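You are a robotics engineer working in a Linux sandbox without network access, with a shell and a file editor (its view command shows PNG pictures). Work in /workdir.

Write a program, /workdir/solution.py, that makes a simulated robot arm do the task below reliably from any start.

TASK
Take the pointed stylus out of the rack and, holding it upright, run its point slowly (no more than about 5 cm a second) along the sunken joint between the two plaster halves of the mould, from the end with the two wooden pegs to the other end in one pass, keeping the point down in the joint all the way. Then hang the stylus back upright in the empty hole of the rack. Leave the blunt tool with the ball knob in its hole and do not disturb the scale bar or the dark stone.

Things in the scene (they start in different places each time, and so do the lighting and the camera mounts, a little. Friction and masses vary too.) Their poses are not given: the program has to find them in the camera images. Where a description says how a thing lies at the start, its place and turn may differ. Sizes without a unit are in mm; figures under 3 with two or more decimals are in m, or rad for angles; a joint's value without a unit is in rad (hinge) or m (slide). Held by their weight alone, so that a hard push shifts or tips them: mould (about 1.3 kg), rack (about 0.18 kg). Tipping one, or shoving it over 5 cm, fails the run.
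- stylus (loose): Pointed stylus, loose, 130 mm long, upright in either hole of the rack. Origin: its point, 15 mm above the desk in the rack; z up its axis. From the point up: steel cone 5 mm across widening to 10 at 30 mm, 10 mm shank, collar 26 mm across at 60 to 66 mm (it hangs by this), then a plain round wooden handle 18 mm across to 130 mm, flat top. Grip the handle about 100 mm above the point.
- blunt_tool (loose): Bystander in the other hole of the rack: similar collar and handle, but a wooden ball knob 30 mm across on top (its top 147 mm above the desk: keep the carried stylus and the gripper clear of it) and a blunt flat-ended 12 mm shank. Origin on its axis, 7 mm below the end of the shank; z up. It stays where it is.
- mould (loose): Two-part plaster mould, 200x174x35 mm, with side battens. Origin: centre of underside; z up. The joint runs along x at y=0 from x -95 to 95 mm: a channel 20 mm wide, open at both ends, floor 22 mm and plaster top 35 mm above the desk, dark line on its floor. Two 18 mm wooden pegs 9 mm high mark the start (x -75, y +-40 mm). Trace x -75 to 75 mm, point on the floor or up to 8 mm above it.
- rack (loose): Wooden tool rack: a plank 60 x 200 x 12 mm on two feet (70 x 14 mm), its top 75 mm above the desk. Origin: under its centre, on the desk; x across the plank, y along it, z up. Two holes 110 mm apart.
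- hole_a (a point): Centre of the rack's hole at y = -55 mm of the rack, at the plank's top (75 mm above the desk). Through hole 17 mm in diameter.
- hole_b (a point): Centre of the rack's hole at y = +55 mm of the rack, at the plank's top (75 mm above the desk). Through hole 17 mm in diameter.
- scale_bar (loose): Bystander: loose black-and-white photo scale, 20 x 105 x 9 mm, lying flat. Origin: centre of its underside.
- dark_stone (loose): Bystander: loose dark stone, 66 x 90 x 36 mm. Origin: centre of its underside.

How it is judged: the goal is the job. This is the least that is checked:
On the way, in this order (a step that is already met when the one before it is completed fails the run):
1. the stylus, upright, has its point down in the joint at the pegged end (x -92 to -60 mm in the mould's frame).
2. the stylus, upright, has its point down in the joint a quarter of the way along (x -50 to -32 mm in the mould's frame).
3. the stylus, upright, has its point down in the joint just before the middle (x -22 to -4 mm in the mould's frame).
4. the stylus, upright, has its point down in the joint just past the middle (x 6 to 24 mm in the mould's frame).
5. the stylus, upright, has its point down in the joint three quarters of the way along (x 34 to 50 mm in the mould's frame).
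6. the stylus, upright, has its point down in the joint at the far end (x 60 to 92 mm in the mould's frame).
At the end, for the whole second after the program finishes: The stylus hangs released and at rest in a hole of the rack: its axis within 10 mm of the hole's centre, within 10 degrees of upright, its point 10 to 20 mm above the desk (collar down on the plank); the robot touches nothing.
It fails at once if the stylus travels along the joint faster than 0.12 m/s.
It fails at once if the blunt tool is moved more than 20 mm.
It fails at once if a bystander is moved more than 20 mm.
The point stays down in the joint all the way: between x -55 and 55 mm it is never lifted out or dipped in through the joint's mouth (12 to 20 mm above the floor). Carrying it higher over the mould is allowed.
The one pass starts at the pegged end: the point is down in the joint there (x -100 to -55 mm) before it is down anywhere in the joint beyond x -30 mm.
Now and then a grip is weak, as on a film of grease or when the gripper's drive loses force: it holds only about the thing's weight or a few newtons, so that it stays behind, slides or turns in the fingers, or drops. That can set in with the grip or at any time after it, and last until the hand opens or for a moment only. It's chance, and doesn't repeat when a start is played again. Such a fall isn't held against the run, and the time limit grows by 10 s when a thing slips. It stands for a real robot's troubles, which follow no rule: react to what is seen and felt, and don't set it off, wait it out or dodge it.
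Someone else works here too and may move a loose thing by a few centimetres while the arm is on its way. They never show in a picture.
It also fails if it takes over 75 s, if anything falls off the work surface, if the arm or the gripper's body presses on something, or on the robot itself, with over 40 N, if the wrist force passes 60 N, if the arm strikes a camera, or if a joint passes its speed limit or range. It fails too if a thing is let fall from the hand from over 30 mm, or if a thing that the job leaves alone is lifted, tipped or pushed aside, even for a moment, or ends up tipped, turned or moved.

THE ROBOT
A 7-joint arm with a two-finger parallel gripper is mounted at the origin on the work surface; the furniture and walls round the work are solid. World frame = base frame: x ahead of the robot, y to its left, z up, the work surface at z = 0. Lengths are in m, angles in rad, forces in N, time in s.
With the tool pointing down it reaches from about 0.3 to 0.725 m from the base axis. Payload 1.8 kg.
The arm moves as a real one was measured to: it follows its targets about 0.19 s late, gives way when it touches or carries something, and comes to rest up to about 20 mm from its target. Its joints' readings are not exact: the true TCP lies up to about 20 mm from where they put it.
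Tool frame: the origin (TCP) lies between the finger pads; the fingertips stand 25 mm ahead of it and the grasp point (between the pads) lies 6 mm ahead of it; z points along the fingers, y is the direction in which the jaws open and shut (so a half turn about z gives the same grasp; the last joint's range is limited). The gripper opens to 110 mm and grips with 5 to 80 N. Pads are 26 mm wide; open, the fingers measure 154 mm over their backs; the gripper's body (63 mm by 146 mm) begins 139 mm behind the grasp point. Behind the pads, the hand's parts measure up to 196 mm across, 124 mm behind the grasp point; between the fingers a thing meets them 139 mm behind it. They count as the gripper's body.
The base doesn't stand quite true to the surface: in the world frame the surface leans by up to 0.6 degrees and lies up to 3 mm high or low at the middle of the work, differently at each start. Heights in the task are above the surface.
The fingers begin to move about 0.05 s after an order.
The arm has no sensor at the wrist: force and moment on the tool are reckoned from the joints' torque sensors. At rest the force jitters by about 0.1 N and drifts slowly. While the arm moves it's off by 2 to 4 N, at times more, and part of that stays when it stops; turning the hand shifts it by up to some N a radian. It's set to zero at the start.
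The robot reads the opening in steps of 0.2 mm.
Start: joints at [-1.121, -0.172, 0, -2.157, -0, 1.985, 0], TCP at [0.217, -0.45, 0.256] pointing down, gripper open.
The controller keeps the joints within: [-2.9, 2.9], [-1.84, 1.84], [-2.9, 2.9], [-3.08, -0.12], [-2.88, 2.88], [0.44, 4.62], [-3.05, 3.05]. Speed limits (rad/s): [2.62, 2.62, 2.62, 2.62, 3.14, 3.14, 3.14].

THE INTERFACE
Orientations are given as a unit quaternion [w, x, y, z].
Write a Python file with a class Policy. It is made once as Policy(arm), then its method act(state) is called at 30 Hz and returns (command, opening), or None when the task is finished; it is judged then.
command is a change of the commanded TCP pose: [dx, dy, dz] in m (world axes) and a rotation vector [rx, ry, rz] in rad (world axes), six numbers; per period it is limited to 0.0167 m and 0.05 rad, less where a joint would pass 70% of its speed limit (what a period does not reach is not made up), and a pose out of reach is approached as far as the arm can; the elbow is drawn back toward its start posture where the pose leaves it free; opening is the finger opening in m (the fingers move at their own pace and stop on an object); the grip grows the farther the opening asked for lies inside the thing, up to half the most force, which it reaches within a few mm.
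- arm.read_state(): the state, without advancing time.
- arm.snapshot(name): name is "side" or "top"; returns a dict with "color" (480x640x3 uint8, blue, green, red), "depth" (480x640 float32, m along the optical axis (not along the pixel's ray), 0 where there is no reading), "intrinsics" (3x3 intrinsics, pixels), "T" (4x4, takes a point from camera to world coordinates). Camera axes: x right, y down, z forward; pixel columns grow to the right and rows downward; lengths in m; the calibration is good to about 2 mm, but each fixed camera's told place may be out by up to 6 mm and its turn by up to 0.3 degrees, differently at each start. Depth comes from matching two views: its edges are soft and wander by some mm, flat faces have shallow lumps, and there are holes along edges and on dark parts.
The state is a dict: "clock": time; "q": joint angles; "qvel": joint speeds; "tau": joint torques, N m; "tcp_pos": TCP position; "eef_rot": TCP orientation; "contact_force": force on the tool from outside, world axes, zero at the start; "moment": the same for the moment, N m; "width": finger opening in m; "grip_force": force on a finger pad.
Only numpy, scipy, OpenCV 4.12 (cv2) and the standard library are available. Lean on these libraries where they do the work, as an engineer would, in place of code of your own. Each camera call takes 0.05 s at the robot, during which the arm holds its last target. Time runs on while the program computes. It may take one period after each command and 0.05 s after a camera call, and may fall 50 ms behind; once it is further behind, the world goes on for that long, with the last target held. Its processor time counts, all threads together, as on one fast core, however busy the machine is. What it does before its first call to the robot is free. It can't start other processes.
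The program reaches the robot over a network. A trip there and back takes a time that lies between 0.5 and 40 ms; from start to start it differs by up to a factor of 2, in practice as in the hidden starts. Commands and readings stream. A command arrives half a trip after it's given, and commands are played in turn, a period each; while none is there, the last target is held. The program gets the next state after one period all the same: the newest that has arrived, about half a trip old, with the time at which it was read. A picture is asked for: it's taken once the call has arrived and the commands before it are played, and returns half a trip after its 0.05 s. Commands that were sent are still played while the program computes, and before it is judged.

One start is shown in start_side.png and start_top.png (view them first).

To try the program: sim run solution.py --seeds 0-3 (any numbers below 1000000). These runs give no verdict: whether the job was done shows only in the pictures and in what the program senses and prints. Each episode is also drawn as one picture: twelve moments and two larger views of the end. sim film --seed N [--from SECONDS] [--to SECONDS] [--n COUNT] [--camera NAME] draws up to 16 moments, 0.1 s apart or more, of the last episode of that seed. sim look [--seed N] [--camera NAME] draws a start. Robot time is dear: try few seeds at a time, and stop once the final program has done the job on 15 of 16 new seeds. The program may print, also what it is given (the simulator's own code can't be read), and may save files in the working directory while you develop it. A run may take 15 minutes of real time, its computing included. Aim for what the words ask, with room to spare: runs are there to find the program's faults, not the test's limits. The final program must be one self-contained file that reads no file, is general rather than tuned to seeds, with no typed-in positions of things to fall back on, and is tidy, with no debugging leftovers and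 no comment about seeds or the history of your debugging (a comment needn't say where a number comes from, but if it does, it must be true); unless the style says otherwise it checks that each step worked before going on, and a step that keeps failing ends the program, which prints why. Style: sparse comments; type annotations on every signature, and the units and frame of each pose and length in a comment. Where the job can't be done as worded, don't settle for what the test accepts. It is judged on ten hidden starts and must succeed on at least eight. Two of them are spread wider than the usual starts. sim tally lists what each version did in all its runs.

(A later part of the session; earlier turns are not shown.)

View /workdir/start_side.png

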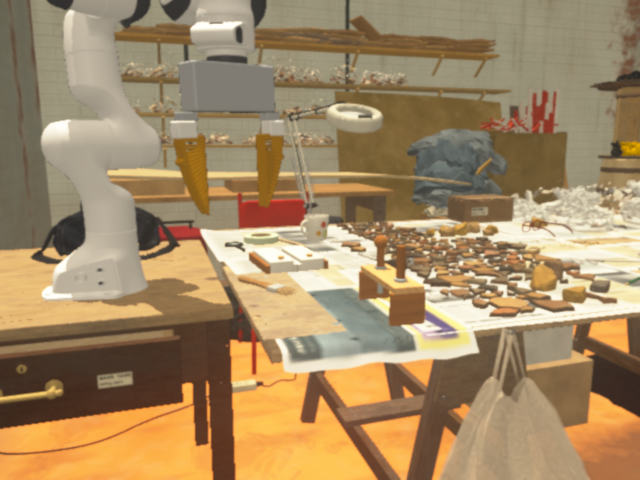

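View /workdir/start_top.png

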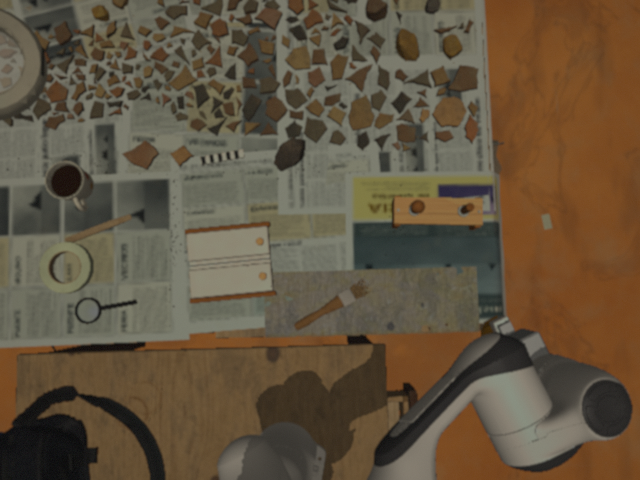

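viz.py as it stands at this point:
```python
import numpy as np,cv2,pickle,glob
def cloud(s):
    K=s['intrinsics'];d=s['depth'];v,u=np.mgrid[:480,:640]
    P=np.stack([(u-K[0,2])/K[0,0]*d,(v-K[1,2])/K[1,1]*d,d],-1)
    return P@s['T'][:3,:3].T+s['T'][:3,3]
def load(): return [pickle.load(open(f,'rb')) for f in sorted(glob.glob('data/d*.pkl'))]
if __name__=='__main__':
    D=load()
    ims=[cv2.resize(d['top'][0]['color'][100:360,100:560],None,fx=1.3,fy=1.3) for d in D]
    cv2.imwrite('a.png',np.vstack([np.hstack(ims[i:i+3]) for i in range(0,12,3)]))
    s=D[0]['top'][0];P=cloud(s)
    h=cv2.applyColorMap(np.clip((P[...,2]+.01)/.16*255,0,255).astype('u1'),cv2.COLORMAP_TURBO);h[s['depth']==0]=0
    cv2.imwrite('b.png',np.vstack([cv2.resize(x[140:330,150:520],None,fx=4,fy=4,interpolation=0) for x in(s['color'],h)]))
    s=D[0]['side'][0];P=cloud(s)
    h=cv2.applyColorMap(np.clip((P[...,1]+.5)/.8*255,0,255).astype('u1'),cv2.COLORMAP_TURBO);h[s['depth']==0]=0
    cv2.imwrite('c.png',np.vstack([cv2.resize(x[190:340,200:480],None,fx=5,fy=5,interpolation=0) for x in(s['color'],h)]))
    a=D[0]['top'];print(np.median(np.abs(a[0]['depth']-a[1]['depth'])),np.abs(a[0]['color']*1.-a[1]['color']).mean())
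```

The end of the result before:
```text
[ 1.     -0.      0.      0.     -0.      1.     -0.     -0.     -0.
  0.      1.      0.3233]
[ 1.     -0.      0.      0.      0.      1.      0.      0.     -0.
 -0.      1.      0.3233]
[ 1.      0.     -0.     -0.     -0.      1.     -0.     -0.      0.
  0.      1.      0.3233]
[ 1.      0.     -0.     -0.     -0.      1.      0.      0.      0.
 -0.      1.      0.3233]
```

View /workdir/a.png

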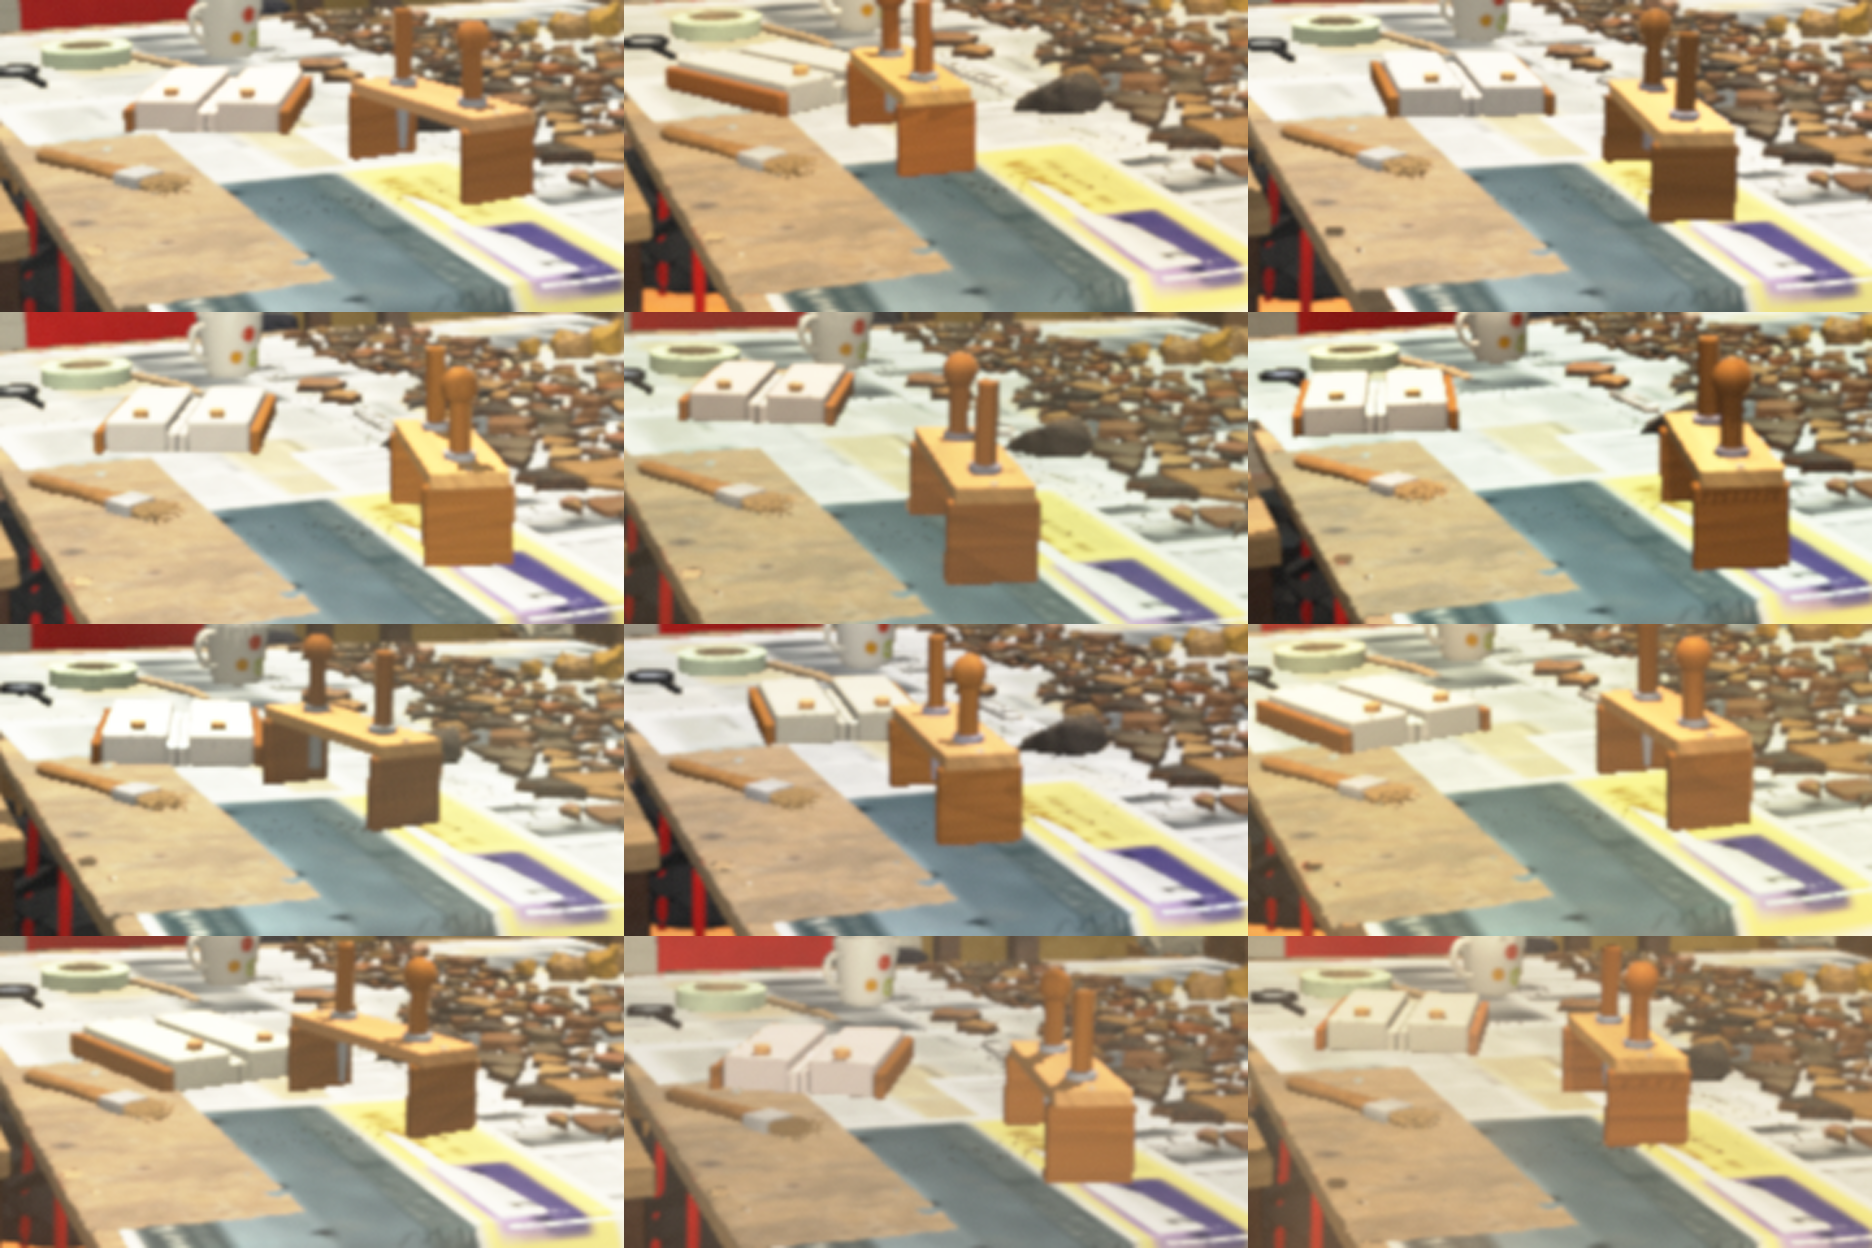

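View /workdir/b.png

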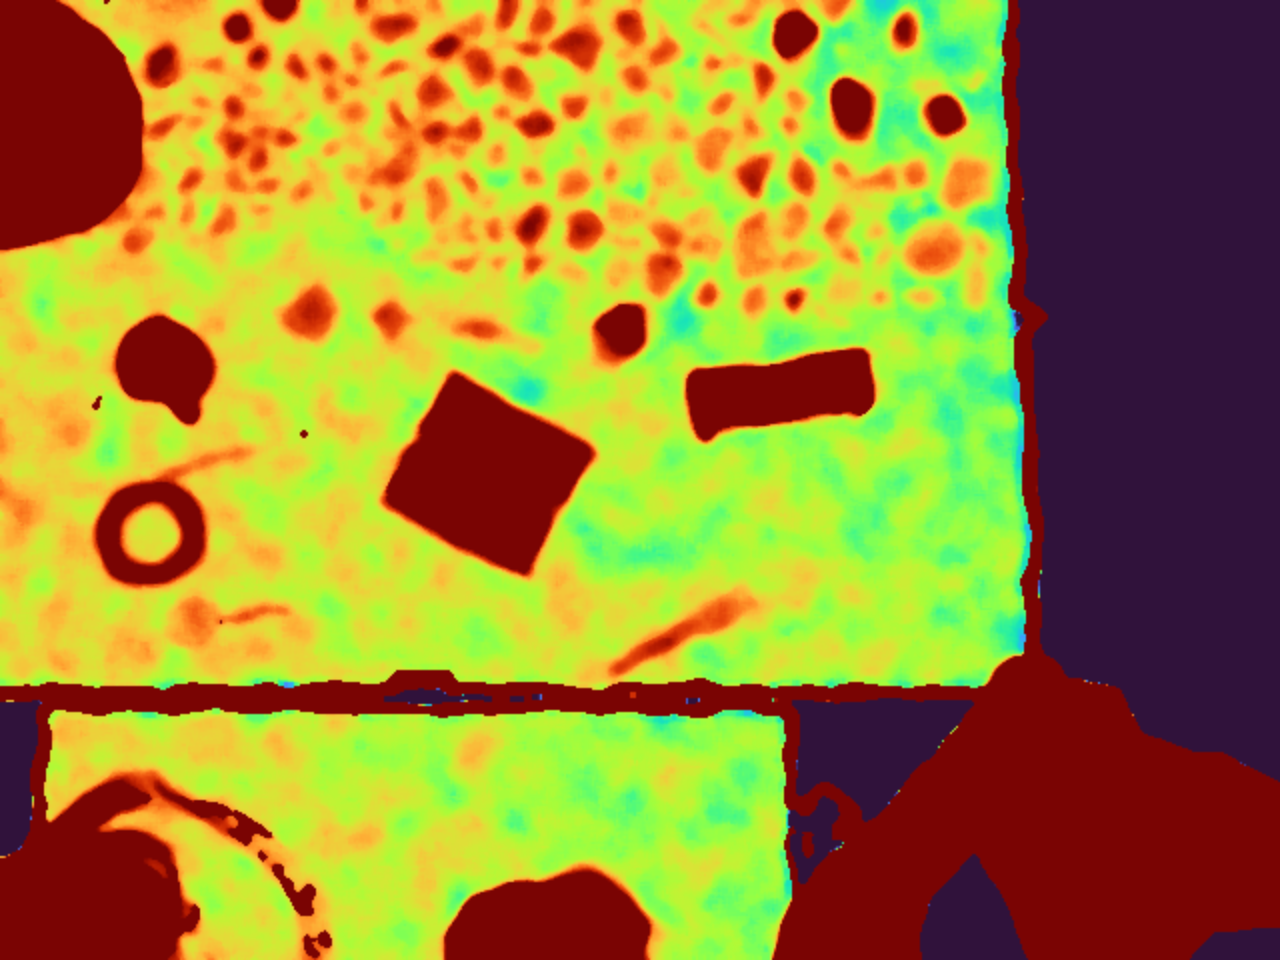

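```bash
cd /workdir; cat > vis.py <<'E'
"""Trace the joint of a plaster mould with a stylus, then hang the stylus back in its rack.

Lengths are in m, angles in rad. A pose is a 4x4 matrix from a thing's own frame to the world
frame. The world frame is the robot's base frame; the tool frame has its origin at the TCP.
"""
from __future__ import annotations

from dataclasses import dataclass
from typing import Any, Callable, Generator, Sequence

import cv2
import numpy as np
from scipy.optimize import approx_fprime
from scipy.spatial import ConvexHull
from scipy.spatial.transform import Rotation

cv2.setNumThreads(1)
Array = np.ndarray
UP = np.array([0.0, 0.0, 1.0])


class Failure(Exception):
    """A step cannot be done; the message says why."""


# ---------------------------------------------------------------- geometry

def pose(position: Sequence[float] = (0, 0, 0), turn: Sequence[float] = (0, 0, 0)) -> Array:
    """Pose from a position (m) and a rotation vector (rad), both in the parent frame."""
    out = np.eye(4)
    out[:3, :3] = cv2.Rodrigues(np.asarray(turn, float))[0]
    out[:3, 3] = position
    return out


def apply(frame: Array, points: Array | Sequence[float]) -> Array:
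    return np.asarray(points) @ frame[:3, :3].T + frame[:3, 3]


# Modified Denavit-Hartenberg rows of the arm: a (m), d (m), alpha (quarter turns).
LINKS = [pose((a, 0, 0), (k * np.pi / 2, 0, 0)) @ pose((0, 0, d)) for a, d, k in (
    (0, 0.333, 0), (0, 0, -1), (0, 0.316, 1), (0.0825, 0, 1), (-0.0825, 0.384, -1), (0, 0, 1),
    (0.088, 0, 1))]
TOOL = pose((0, 0, 0.3233))  # m, TCP in the last joint's frame


def forward(q: Array) -> Array:
    """World pose of the TCP at joint angles q (rad)."""
    out = np.eye(4)
    for link, c, s in zip(LINKS, np.cos(q), np.sin(q)):
        out = out @ link @ np.array([[c, -s, 0, 0], [s, c, 0, 0], [0, 0, 1, 0], [0, 0, 0, 1.0]])
    return out @ TOOL


class Solid:
    """A convex part; corners in m, in the frame of the thing it belongs to."""

    def __init__(self, corners: Array | Sequence[Sequence[float]]) -> None:
        self.corners = np.asarray(corners, float)
        self.planes = np.unique(ConvexHull(self.corners).equations.round(6), axis=0)

    def hides(self, eye: Array, points: Array) -> Array:
        """Which points lie behind or in this part, seen from eye (all m, the thing's frame)."""
        gap = self.planes[:, :3] @ eye + self.planes[:, 3]
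        rate = (points - eye) @ self.planes[:, :3].T + 1e-12
        cross = -gap / rate
        enter = np.where(rate < 0, cross, 0).max(1)
        leave = np.where(rate > 0, cross, 0.9995).min(1)
        return enter < np.minimum(leave, 0.9995)


def box(x: tuple[float, float], y: tuple[float, float], z: tuple[float, float]) -> Solid:
    """Extents in m."""
    return Solid([(a, b, c) for a in x for b in y for c in z])


def turned(profile: Sequence[tuple[float, float]], x: float = 0, y: float = 0) -> Solid:
    """Solid of revolution about the upright through (x, y); profile is (z, diameter); all m."""
    angles = np.linspace(0, 2 * np.pi, 16, endpoint=False)
    return Solid([(x + d / 2 * np.cos(a), y + d / 2 * np.sin(a), z)
                  for z, d in profile for a in angles])


def patch(x: Sequence[float], y: Sequence[float], z: Sequence[float]) -> Array:
    """Grid of points (m)."""
    return np.stack(np.meshgrid(x, y, z), -1).reshape(-1, 3).astype(float)


def stylus_parts(y: float = 0, z: float = 0) -> list[Solid]:
    """The stylus upright with its point at (0, y, z), m."""
    return [turned([(z + h, d) for h, d in profile], y=y) for profile in (
        ((0, 0.005), (0.03, 0.01), (0.06, 0.01)), ((0.06, 0.026), (0.066, 0.026)),
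        ((0.066, 0.018), (0.13, 0.018)))]


def hand_parts(width: float) -> list[Solid]:
    """Gripper body and fingers at an opening of width (m), in the tool frame."""
    back = ((-0.095, 0.038), (-0.058, 0.034), (-0.033, 0.027), (-0.008, 0.017), (0.025, 0.003))
    outline = back + ((-0.095, 0), (0.025, 0))
    return [box((-0.025, 0.025), (-0.073, 0.073), (-0.205, -0.133))] + [
        Solid([(x, side * (width / 2 + y), z) for z, y in outline for x in (-0.013, 0.013)])
        for side in (-1, 1)]


# All in m, in each thing's own frame. The rack's frame is turned so that the stylus is at +y.
HOLE = np.array([0, 0.055, 0.075])
HANG = 0.015
FLOOR = 0.022
PLASTER = 0.035
PEGS = np.array([(-0.075, 0.04, 0.044), (-0.075, -0.04, 0.044)])
MOULD = ([box((-0.095, 0.095), (-0.075, 0.075), (0, PLASTER))]
         + [box((-0.1, 0.1), (s * 0.075, s * 0.087), (0, 0.028)) for s in (-1, 1)]
         + [turned(((PLASTER, 0.018), (z, 0.018)), x, y) for x, y, z in PEGS])
RACK = ([box((-0.03, 0.03), (-0.1, 0.1), (0.063, 0.075))]
        + [box((-0.035, 0.035), (s * 0.083, s * 0.097), (0, 0.063)) for s in (-1, 1)]
        + [turned(profile, y=-HOLE[1]) for profile in (
            ((0.075, 0.026), (0.081, 0.026)), ((0.081, 0.018), (0.12, 0.018)),
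            [(0.132 - 0.015 * np.cos(a), 0.03 * np.sin(a)) for a in np.linspace(0.3, 2.9, 7)])])
HUNG_STYLUS = stylus_parts(HOLE[1], HANG)
STYLUS = stylus_parts()
WRIST_CAP = [turned(((-0.404, 0.074), (-0.403, 0.074)))]  # dark disc on the tool's axis
BODY_FACES = [patch([s * 0.025], np.linspace(-0.055, 0.055, 12), np.linspace(-0.19, -0.15, 5))
              for s in (-1, 1)]
FOOT_FACES = [patch(np.linspace(-0.018, 0.018, 7), [s * 0.097], np.linspace(0.02, 0.048, 6))
              for s in (-1, 1)]
PLANK_FACE = patch(np.linspace(-0.012, 0.012, 4), np.linspace(-0.022, 0.022, 7), [HOLE[2]])
PLASTER_FACE = patch(np.linspace(-0.045, 0.075, 12), (-0.055, -0.04, -0.03, 0.03, 0.04, 0.055),
                     [PLASTER])
REACH = patch(np.arange(0.3, 0.66, 0.02), np.arange(-0.44, 0.46, 0.02), [0])  # m, desk frame


# ---------------------------------------------------------------- pictures

@dataclass
class View:
    """One picture. told is the camera's nominal world pose, q and width the arm's readings."""
    name: str
    color: Array
    depth: Array
    intrinsics: Array
    told: Array
    q: Array
    width: float

    def project(self, points: Array) -> Array:
        """Pixels of points given in the camera frame (m)."""
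        image = points @ self.intrinsics.T
        return image[..., :2] / image[..., 2:]

    def sample(self, pixels: Array) -> Array:
        flat = pixels.reshape(len(pixels), -1, 2).astype(np.float32)
        colors = cv2.remap(self.color, flat, None, cv2.INTER_LINEAR, borderMode=cv2.BORDER_REPLICATE)
        return colors.reshape(*pixels.shape[:-1], 3)

    def depth_at(self, pixels: Array) -> Array:
        return cv2.remap(self.depth, pixels[None].astype(np.float32), None, cv2.INTER_NEAREST)[0]

    def contrast(self, pixels: Array, normals: Array) -> Array:
        """Colour step across an edge, in grey levels."""
        step = self.sample(pixels + 0.75 * normals) - self.sample(pixels - 0.75 * normals)
        return np.linalg.norm(step, axis=-1)

    def cloud(self) -> Array:
        """Points with a depth reading, m, camera frame."""
        v, u = np.nonzero(self.depth)
        rays = np.c_[u, v, np.ones(len(u))] @ np.linalg.inv(self.intrinsics).T
        return rays * self.depth[v, u, None]


def outline(view: View, relative: Array, parts: list[Solid],
            cover: Sequence[tuple[Array, list[Solid]]] = ()) -> tuple[Array, Array]:
    """Visible points on the parts' silhouettes (m, own frame) and their normals in the picture.

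    relative is the thing's pose in the camera frame; cover holds other things, posed likewise.
    """
    points, normals, owners = [], [], []
    for index, part in enumerate(parts):
        pixels = view.project(apply(relative, part.corners))
        ring = cv2.convexHull(pixels.astype(np.float32), returnPoints=False)[:, 0]
        ring = np.r_[ring, ring[0]]
        sides = np.diff(pixels[ring], axis=0)
        lengths = np.linalg.norm(sides, axis=1) + 1e-9
        ends = np.r_[0, np.cumsum(lengths)]
        along = np.arange(0.5, ends[-1], 1.5)
        side = np.searchsorted(ends, along) - 1
        points.append(np.stack([np.interp(along, ends, c) for c in part.corners[ring].T], -1))
        normals.append((sides[:, ::-1] * (1, -1) / lengths[:, None])[side])
        owners.append(np.full(len(along), index))
    points, normals, owners = map(np.concatenate, (points, normals, owners))
    seen = apply(relative, points)
    pixels = view.project(seen)
    keep = ((pixels > 4) & (pixels < np.array(view.depth.shape[::-1]) - 5)).all(1)
    eye = np.linalg.inv(relative)[:3, 3]
    for index, part in enumerate(parts):
        keep &= (owners == index) | ~part.hides(eye, points)
    for frame, others in cover:
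        inverse = np.linalg.inv(frame)
        for part in others:
            keep &= ~part.hides(inverse[:3, 3], apply(inverse, seen))
    return points[keep], normals[keep]


def edge_score(contrast: Array) -> Array:
    return (contrast / (contrast + 25)).mean(0)


def best_shift(view: View, pixels: Array, normals: Array, reach: int) -> Array:
    """The whole-pixel shift, up to reach, that lays an outline best on the picture's edges."""
    steps = np.arange(-reach, reach + 1)
    shifts = np.stack(np.meshgrid(steps, steps), -1).reshape(-1, 2)
    few = slice(None, None, max(1, len(pixels) // 150))
    contrast = view.contrast(pixels[few, None] + shifts, normals[few, None])
    return shifts[edge_score(contrast).argmax()]


def nearest_edges(view: View, pixels: Array, normals: Array) -> tuple[Array, Array]:
    """Distance (pixels) along each normal to the nearest strong edge, and its weight, 0 to 1."""
    steps = np.arange(-3, 3.1, 0.5)
    profile = view.contrast(pixels[:, None] + steps[:, None] * normals[:, None], normals[:, None])
    inner = profile[:, 1:-1]
    peaks = inner * ((inner >= profile[:, :-2]) & (inner > profile[:, 2:]))
    best = (peaks * np.exp(-steps[1:-1] ** 2 / 6)).argmax(1)
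    rows = np.arange(len(best))
    before, peak, after = (profile[rows, best + k] for k in range(3))
    fine = np.clip(0.25 * (after - before) / (2 * peak - before - after + 1e-6), -0.5, 0.5)
    strength = peaks[rows, best] ** 2
    return steps[best + 1] + fine, strength / (strength + 15 ** 2)


# ---------------------------------------------------------------- estimation

# The unknowns: each camera's shift (m), turn (rad) and depth scale error, the joints' reading
# errors (rad), the desk's height (m) and lean (rad), x, y (m) and yaw (rad) of mould and rack
# on the desk, and the stylus's shift (m) and turn (rad) at the grasp point, in the tool frame.
SPREAD = {"side": [0.0035] * 3 + [0.003] * 3 + [0.002], "top": [0.0035] * 3 + [0.003] * 3 + [0.002],
          "joints": [0.01] * 7, "desk": [0.004, 0.006, 0.006], "mould": [0.02, 0.02, 0.2],
          "rack": [0.02, 0.02, 0.2], "stylus": [0.003, 0.0005, 0.003, 0.005, 0.03]}
_ENDS = np.cumsum([len(s) for s in SPREAD.values()])
SLOT = {name: np.arange(end - len(s), end) for (name, s), end in zip(SPREAD.items(), _ENDS)}
NEEDS = {"desk": ["desk"], "mould": ["desk", "mould"], "rack": ["desk", "rack"],
         "hand": ["joints"], "stylus": ["joints", "stylus"]}
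GRASP = 0.006  # m, grasp point along the tool's z
GRIP_HEIGHT = 0.1  # m, grasp point above the stylus's point


class Scene:
    """Extended Kalman filter over everything that is not known exactly."""

    def __init__(self) -> None:
        self.cov = np.diag(np.concatenate(list(SPREAD.values())) ** 2)
        self.x = np.zeros(len(self.cov))

    def reset(self, name: str, value: Sequence[float]) -> None:
        slot = SLOT[name]
        self.x[slot] = value
        self.cov[slot] = self.cov[:, slot] = 0
        self.cov[slot, slot] = np.square(SPREAD[name])

    def camera(self, view: View, x: Array | None = None) -> Array:
        error = (self.x if x is None else x)[SLOT[view.name]]
        return view.told @ pose(error[:3], error[3:6])

    def where(self, thing: str, q: Array | None = None, x: Array | None = None) -> Array:
        """World pose of a thing; the hand and the held stylus need the joint readings q."""
        x = self.x if x is None else x
        if thing == "hand":
            return forward(q + x[SLOT["joints"]])
        if thing == "stylus":
            return self.where("hand", q, x) @ self.held(x)
        height, roll, pitch = x[SLOT["desk"]]
        desk = pose((0, 0, height), (roll, pitch, 0))
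        if thing == "desk":
            return desk
        px, py, yaw = x[SLOT[thing]]
        return desk @ pose((px, py, 0), yaw * UP)

    def held(self, x: Array | None = None) -> Array:
        """Pose of the stylus in the tool frame."""
        px, py, pz, roll, pitch = (self.x if x is None else x)[SLOT["stylus"]]
        return (pose((px, py, GRASP), (roll, pitch, 0))
                @ pose((0, 0, GRIP_HEIGHT + pz), (np.pi, 0, 0)))

    def relative(self, view: View, thing: str, x: Array | None = None) -> Array:
        """Pose of a thing in the camera frame."""
        return np.linalg.inv(self.camera(view, x)) @ self.where(thing, view.q, x)

    def solve(self, view: View, thing: str, miss: Callable[[Array], Array], weight: Array,
              scale: float, noise: float, start: Array) -> tuple[Array, Array]:
        """One robust Gauss-Newton step from start; returns the new mean and covariance.

        miss gives the residuals; scale is their usual size and noise the error they share.
        """
        used = np.concatenate([SLOT[name] for name in [view.name] + NEEDS[thing]])
        basis = np.eye(len(start))[used]
        residual = miss(start)
        slope = approx_fprime(np.zeros(len(used)), lambda d: miss(start + d @ basis), 1e-6) @ basis
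        weight = weight / (1 + (residual / scale) ** 2) ** 2 / len(residual) / noise ** 2
        prior = np.linalg.inv(self.cov)
        cov = np.linalg.inv(prior + slope.T * weight @ slope)
        return start - cov @ (slope.T @ (weight * residual) + prior @ (start - self.x)), cov

    def fit_edges(self, view: View, thing: str, parts: list[Solid], reach: int = 0,
                  cover: Sequence[tuple[str, list[Solid]]] = (), noise: float = 0.15) -> float:
        """Update from a thing's outline, sought up to reach pixels off; returns the share found."""
        others = [(self.relative(view, name), solids) for name, solids in cover]
        points, normals = outline(view, self.relative(view, thing), parts, others)
        if len(points) < 20:
            return 0.0

        def pixels(x: Array) -> Array:
            return view.project(apply(self.relative(view, thing, x), points))

        x = self.x
        guess = pixels(x) + best_shift(view, pixels(x), normals, reach)
        for scale in (3, 2, 1.2, 1.2):
            offset, weight = nearest_edges(view, guess, normals)
            found = guess + offset[:, None] * normals
            if scale == 3:
                weight = weight / (1 + (offset / 2) ** 2)
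                scale = 1e3
            x, cov = self.solve(view, thing, lambda s: ((pixels(s) - found) * normals).sum(1),
                                weight, scale, noise, x)
            guess = pixels(x)
        self.x, self.cov = x, cov
        return self.edge_share(view, guess, normals)

    @staticmethod
    def edge_share(view: View, pixels: Array, normals: Array) -> float:
        offset, weight = nearest_edges(view, pixels, normals)
        return float(np.mean((abs(offset) < 1) & (weight > 0.25)))

    def depth_miss(self, view: View, thing: str, points: Array) -> Callable[[Array], Array]:
        """Residuals (m) of a flat face against the depth picture, as a function of the unknowns."""
        seen = view.project(apply(self.relative(view, thing), points))
        seen = seen.round()[view.depth_at(seen) > 0]
        rays = np.c_[seen, np.ones(len(seen))] @ np.linalg.inv(view.intrinsics).T
        measured = rays * view.depth_at(seen)[:, None] if len(seen) else rays
        axis = np.ptp(points, axis=0).argmin()

        def miss(x: Array) -> Array:
            scaled = measured * (1 + x[SLOT[view.name][6]])
            return apply(np.linalg.inv(self.relative(view, thing, x)), scaled)[:, axis] - points[0, axis]

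        return miss

    def fit_depth(self, view: View, thing: str, points: Array, noise: float = 0.0015) -> None:
        """Update from points (m, the thing's frame) on a flat face; noise in m."""
        miss = self.depth_miss(view, thing, points)
        x = self.x
        if np.sum(abs(miss(x)) < 0.04) < len(points) / 3:
            return
        for scale in (0.03, 0.01, 0.008):
            x, cov = self.solve(view, thing, miss, np.ones(1), scale, noise, x)
        self.x, self.cov = x, cov

    def facing(self, view: View, thing: str, faces: list[Array]) -> Array:
        relative = self.relative(view, thing)
        return min(faces, key=lambda face: np.linalg.norm(apply(relative, face.mean(0))))


CELL = 0.004  # m, height map's cell
CORNER = np.array([0.2, -0.6])  # m, world x, y of the height map's first cell
CELLS = (150, 300)


def height_map(scene: Scene, view: View) -> Array:
    """Heights (m) above the desk over a world x, y grid; NaN where nothing is seen."""
    points = apply(np.linalg.inv(scene.where("desk")) @ scene.camera(view), view.cloud())
    points = points[abs(points[:, 2] - 0.07) < 0.1]
    cells = np.round((points[:, :2] - CORNER) / CELL).astype(int)
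    inside = ((cells >= 0) & (cells < CELLS)).all(1)
    heights = np.full(CELLS, np.nan, np.float32)
    np.fmax.at(heights, tuple(cells[inside].T), points[inside, 2].astype(np.float32))
    return heights


def find_block(heights: Array, size: tuple[float, float], low: float, high: float) -> Array:
    """World x, y (m) and yaw (rad) of the rectangle of this size whose top lies low to high (m)."""
    level = np.where((heights > low) & (heights < high), 1, np.where(heights <= low, -1, 0))
    level = level.astype(np.float32)
    grid = np.stack(np.mgrid[-38:39, -38:39], -1) * CELL
    best, found = -np.inf, None
    for yaw in np.arange(0, np.pi, np.pi / 45):
        beyond = (abs(grid @ pose(turn=yaw * UP)[:2, :2]) - np.array(size) / 2).max(-1)
        kernel = np.clip(-beyond / CELL, -1, 1) * (beyond < 0.016)
        scores = cv2.filter2D(level, -1, kernel.astype(np.float32), borderType=cv2.BORDER_CONSTANT)
        _, score, _, (column, row) = cv2.minMaxLoc(scores / abs(kernel).sum())
        if score > best:
            best, found = score, np.r_[CORNER + CELL * np.array([row, column]), yaw]
    if best < 0.5:
        raise Failure(f"no {size[0] * 1e3:.0f} x {size[1] * 1e3:.0f} mm block in the top picture")
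    return found


def locate_mould(scene: Scene, view: View) -> float:
    """Find the mould afresh from above; returns the share of its outline that is found."""
    found = find_block(height_map(scene, view), (0.194, 0.172), 0.017, 0.058)

    def peg_tint(yaw: float) -> float:
        scene.reset("mould", (*found[:2], yaw))
        around = PEGS[:, None] + patch(*[np.linspace(-0.012, 0.012, 7)] * 2, [0])
        colors = view.sample(view.project(apply(scene.relative(view, "mould"), around)))
        tint = (colors[..., 2] - colors[..., 0]) / colors.sum(-1)
        return float(np.sort(tint)[:, -10:].mean(1).min())

    scene.reset("mould", (*found[:2], max(found[2] + np.arange(4) * np.pi / 2, key=peg_tint)))
    scene.fit_edges(view, "mould", MOULD, 4)
    scene.reset("mould", scene.x[SLOT["mould"]])
    share = scene.fit_edges(view, "mould", MOULD)
    scene.fit_depth(view, "mould", PLASTER_FACE)
    return share


def locate_rack(scene: Scene, view: View, tools: list[Solid]) -> float:
    """Find the rack afresh from above; returns the share of its outline that is found."""
    heights = height_map(scene, view)
    found = find_block(heights, (0.062, 0.2), 0.05, 0.17)
    cells = np.stack(np.indices(CELLS), -1) * CELL + CORNER

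    def bulk_in_hole(yaw: float) -> float:
        hole = apply(pose((*found[:2], 0), yaw * UP), HOLE)
        return float(np.nansum(heights[np.linalg.norm(cells - hole[:2], axis=-1) < 0.028] > 0.105))

    scene.reset("rack", (*found[:2], min(found[2], found[2] + np.pi, key=bulk_in_hole)))
    scene.fit_edges(view, "rack", RACK + tools, 4)
    scene.reset("rack", scene.x[SLOT["rack"]])
    share = scene.fit_edges(view, "rack", RACK + tools)
    scene.fit_depth(view, "rack", PLANK_FACE)
    return share
E
cat > t1.py <<'E'
from vis import *
import pickle,glob,time,sys
np.set_printoptions(precision=1,suppress=True,linewidth=200)
def mk(n,s,st): return View(n,s['color'].astype('f4'),s['depth'],s['intrinsics'],s['T'],st['q'],st['width'])
def draw(sc,v,items,box=None,f=4,pad=15):
    im=cv2.resize(v.color,None,fx=f,fy=f,interpolation=cv2.INTER_CUBIC).clip(0,255).astype('u1');A=[]
    if v.name=='top': im=cv2.convertScaleAbs(im,alpha=1.6)
    for th,parts in items:
        rel=sc.relative(v,th);p,n=outline(v,rel,parts);uv=(v.project(apply(rel,p))+.5)*f-.5;A.append(uv)
        for u in uv: cv2.circle(im,tuple(u.round().astype(int)),1,(255,0,0),-1)
    A=np.vstack(A);c=(A.min(0)+A.max(0))/2
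    return cv2.getRectSubPix(im,box,tuple(c))
def init(tops,sides):
    sc=Scene();t=tops[0];s=sides[0]
    sc.fit_depth(t,'desk',REACH,.0005)
    r=[locate_mould(sc,t),locate_rack(sc,t,HUNG_STYLUS)]
    r.append(sc.fit_edges(s,'rack',RACK+HUNG_STYLUS,8))
    r.append(sc.fit_edges(s,'mould',MOULD,3,[('rack',RACK+HUNG_STYLUS)]))
    for s in sides: sc.fit_depth(s,'rack',sc.facing(s,'rack',FOOT_FACES),.002)
    return sc,r
if __name__=='__main__':
  A=[];B=[]
  for f in sorted(glob.glob('data/d*.pkl')):
    d=pickle.load(open(f,'rb'));tops=[mk('top',s,d['st']) for s in d['top']];sides=[mk('side',s,d['st']) for s in d['side']]
    t0=time.time();sc,r=init(tops,sides)
    print('%.2f'%(time.time()-t0),np.array(r)*100,*[sc.x[SLOT[k]]*1e3 for k in('side','top','desk','mould','rack')])
    it=[('mould',MOULD),('rack',RACK+HUNG_STYLUS)]
    A.append(draw(sc,tops[0],it,(960,420),3));B.append(draw(sc,sides[0],it,(960,420),5))
  for n,X in(('a',A),('b',B)): cv2.imwrite(n+'.png',np.vstack([np.hstack(X[i:i+2]) for i in range(0,8,2)]))
E
OMP_NUM_THREADS=1 python3 t1.py
```

View /workdir/a.png

View /workdir/b.png

```text
2.62 [35.1 81.7 76.1 52.6] [ 1.1 -1.1  1.1  0.9  0.8  0.1  0.8] [ 0.8  1.6  2.6 -0.6  1.5  0.1  1.1] [2.6 2.8 0.2] [ 525.1  112.  2656.7] [ 605.7 -227.2  139.2]
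1.90 [27.1 91.4 91.1 42.9] [-1.9 -1.1  2.4 -0.5 -2.8 -1.   1.5] [ 2.4 -1.1  1.2  2.4  1.1  1.4  1.2] [0.6 1.8 5.6] [ 436.4  132.5 6729. ] [ 493.1 -129.1 3085.2]
1.49 [31.4 75.5 72.5 59.4] [-0.7 -3.6 -2.3  2.8  0.1 -0.1 -0.8] [-0.8 -1.1  4.3  0.5 -1.6 -0.6  2.1] [ 0.3  0.1 -2.2] [ 487.5  106.4 6156.6] [ 569.7 -275.1 2971.7]
1.66 [31.2 76.9 76.9 45.8] [ 1.3 -0.1 -0.6 -2.7  0.1 -1.1  0.3] [-0.8  1.   0.8 -0.9 -1.3  1.4  0.4] [ 1.   8.5 -1.4] [ 494.3  131.5 2738. ] [ 585.2 -305.3 6009.1]
1.79 [31.7 82.4 89.  61.1] [-1.8 -1.3  1.6 -2.  -1.5 -0.8  0.7] [ 1.8 -0.6  2.9  2.  -1.5  0.2  2.3] [2.3 0.5 2. ] [ 486.2  234.5 2717. ] [ 498.  -310.7 2943.7]
1.62 [34.1 76.7 80.6 58.6] [ 1.2  1.9  0.6 -1.8  2.5  1.1  0.3] [ 0.3  0.4 -2.1  0.7  1.4 -1.7  0.6] [-0.1  4.6  0.8] [ 396.6  185.3 6063. ] [ 565.  -364.3 6007. ]
2.33 [32.2 89.2 82.  51.5] [ 1.9 -0.2 -1.3  1.1  1.7  0.9 -0.1] [-1.3  1.   1.6 -1.1  1.5 -0.2  1.1] [ 1.7  5.5 -4.7] [ 440.8   78.7 2865.6] [ 533.6 -198.  3338. ]
1.88 [30.9 89.7 89.7 56.8] [ 0.7  1.7 -0.5 -2.2 -1.  -0.1  0.5] [-0.8  0.6  0.1  0.8 -0.9  1.7 -0.4] [2.3 0.1 1.4] [ 501.9  126.6 6154.5] [ 494.2 -238.5 6178.9]
1.81 [30.6 73.  87.4 48.1] [ 0.  -0.2  0.8  0.4 -1.2 -0.   1.1] [ 0.4 -0.   0.4  1.2  0.5  1.3  0.8] [ 0.4 -1.1  3.6] [ 412.8  100.2 6571.8] [ 595.5 -260.8 6204.5]
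1.50 [35.5 86.7 78.2 47.5] [ 3.4  0.3  0.  -0.4  2.4 -0.   0.8] [-0.6  2.5 -0.8 -0.9 -1.   0.9 -1.2] [-0.3 -2.3  5.7] [ 467.7   22.4 6556.3] [ 577.8 -198.9  251.9]
2.26 [31.4 83.6 85.1 55.3] [-1.6  1.6 -1.5 -2.5 -1.3  0.4 -0.4] [-1.1 -1.8 -1.6  2.4 -2.  -0.2 -0.8] [-0.7 -0.8  1.3] [ 456.4   48.3 5783.1] [ 571.5 -282.5 2920.3]
1.67 [34.  90.5 91.1 65.9] [ 1.2  1.3 -1.1 -2.6  0.4 -0.3  0. ] [-1.5  0.9  1.   0.9 -0.7  0.6  1. ] [2.8 7.8 2.4] [ 461.9  202.2 2797.5] [ 555.7 -177.8 6136.6]
```

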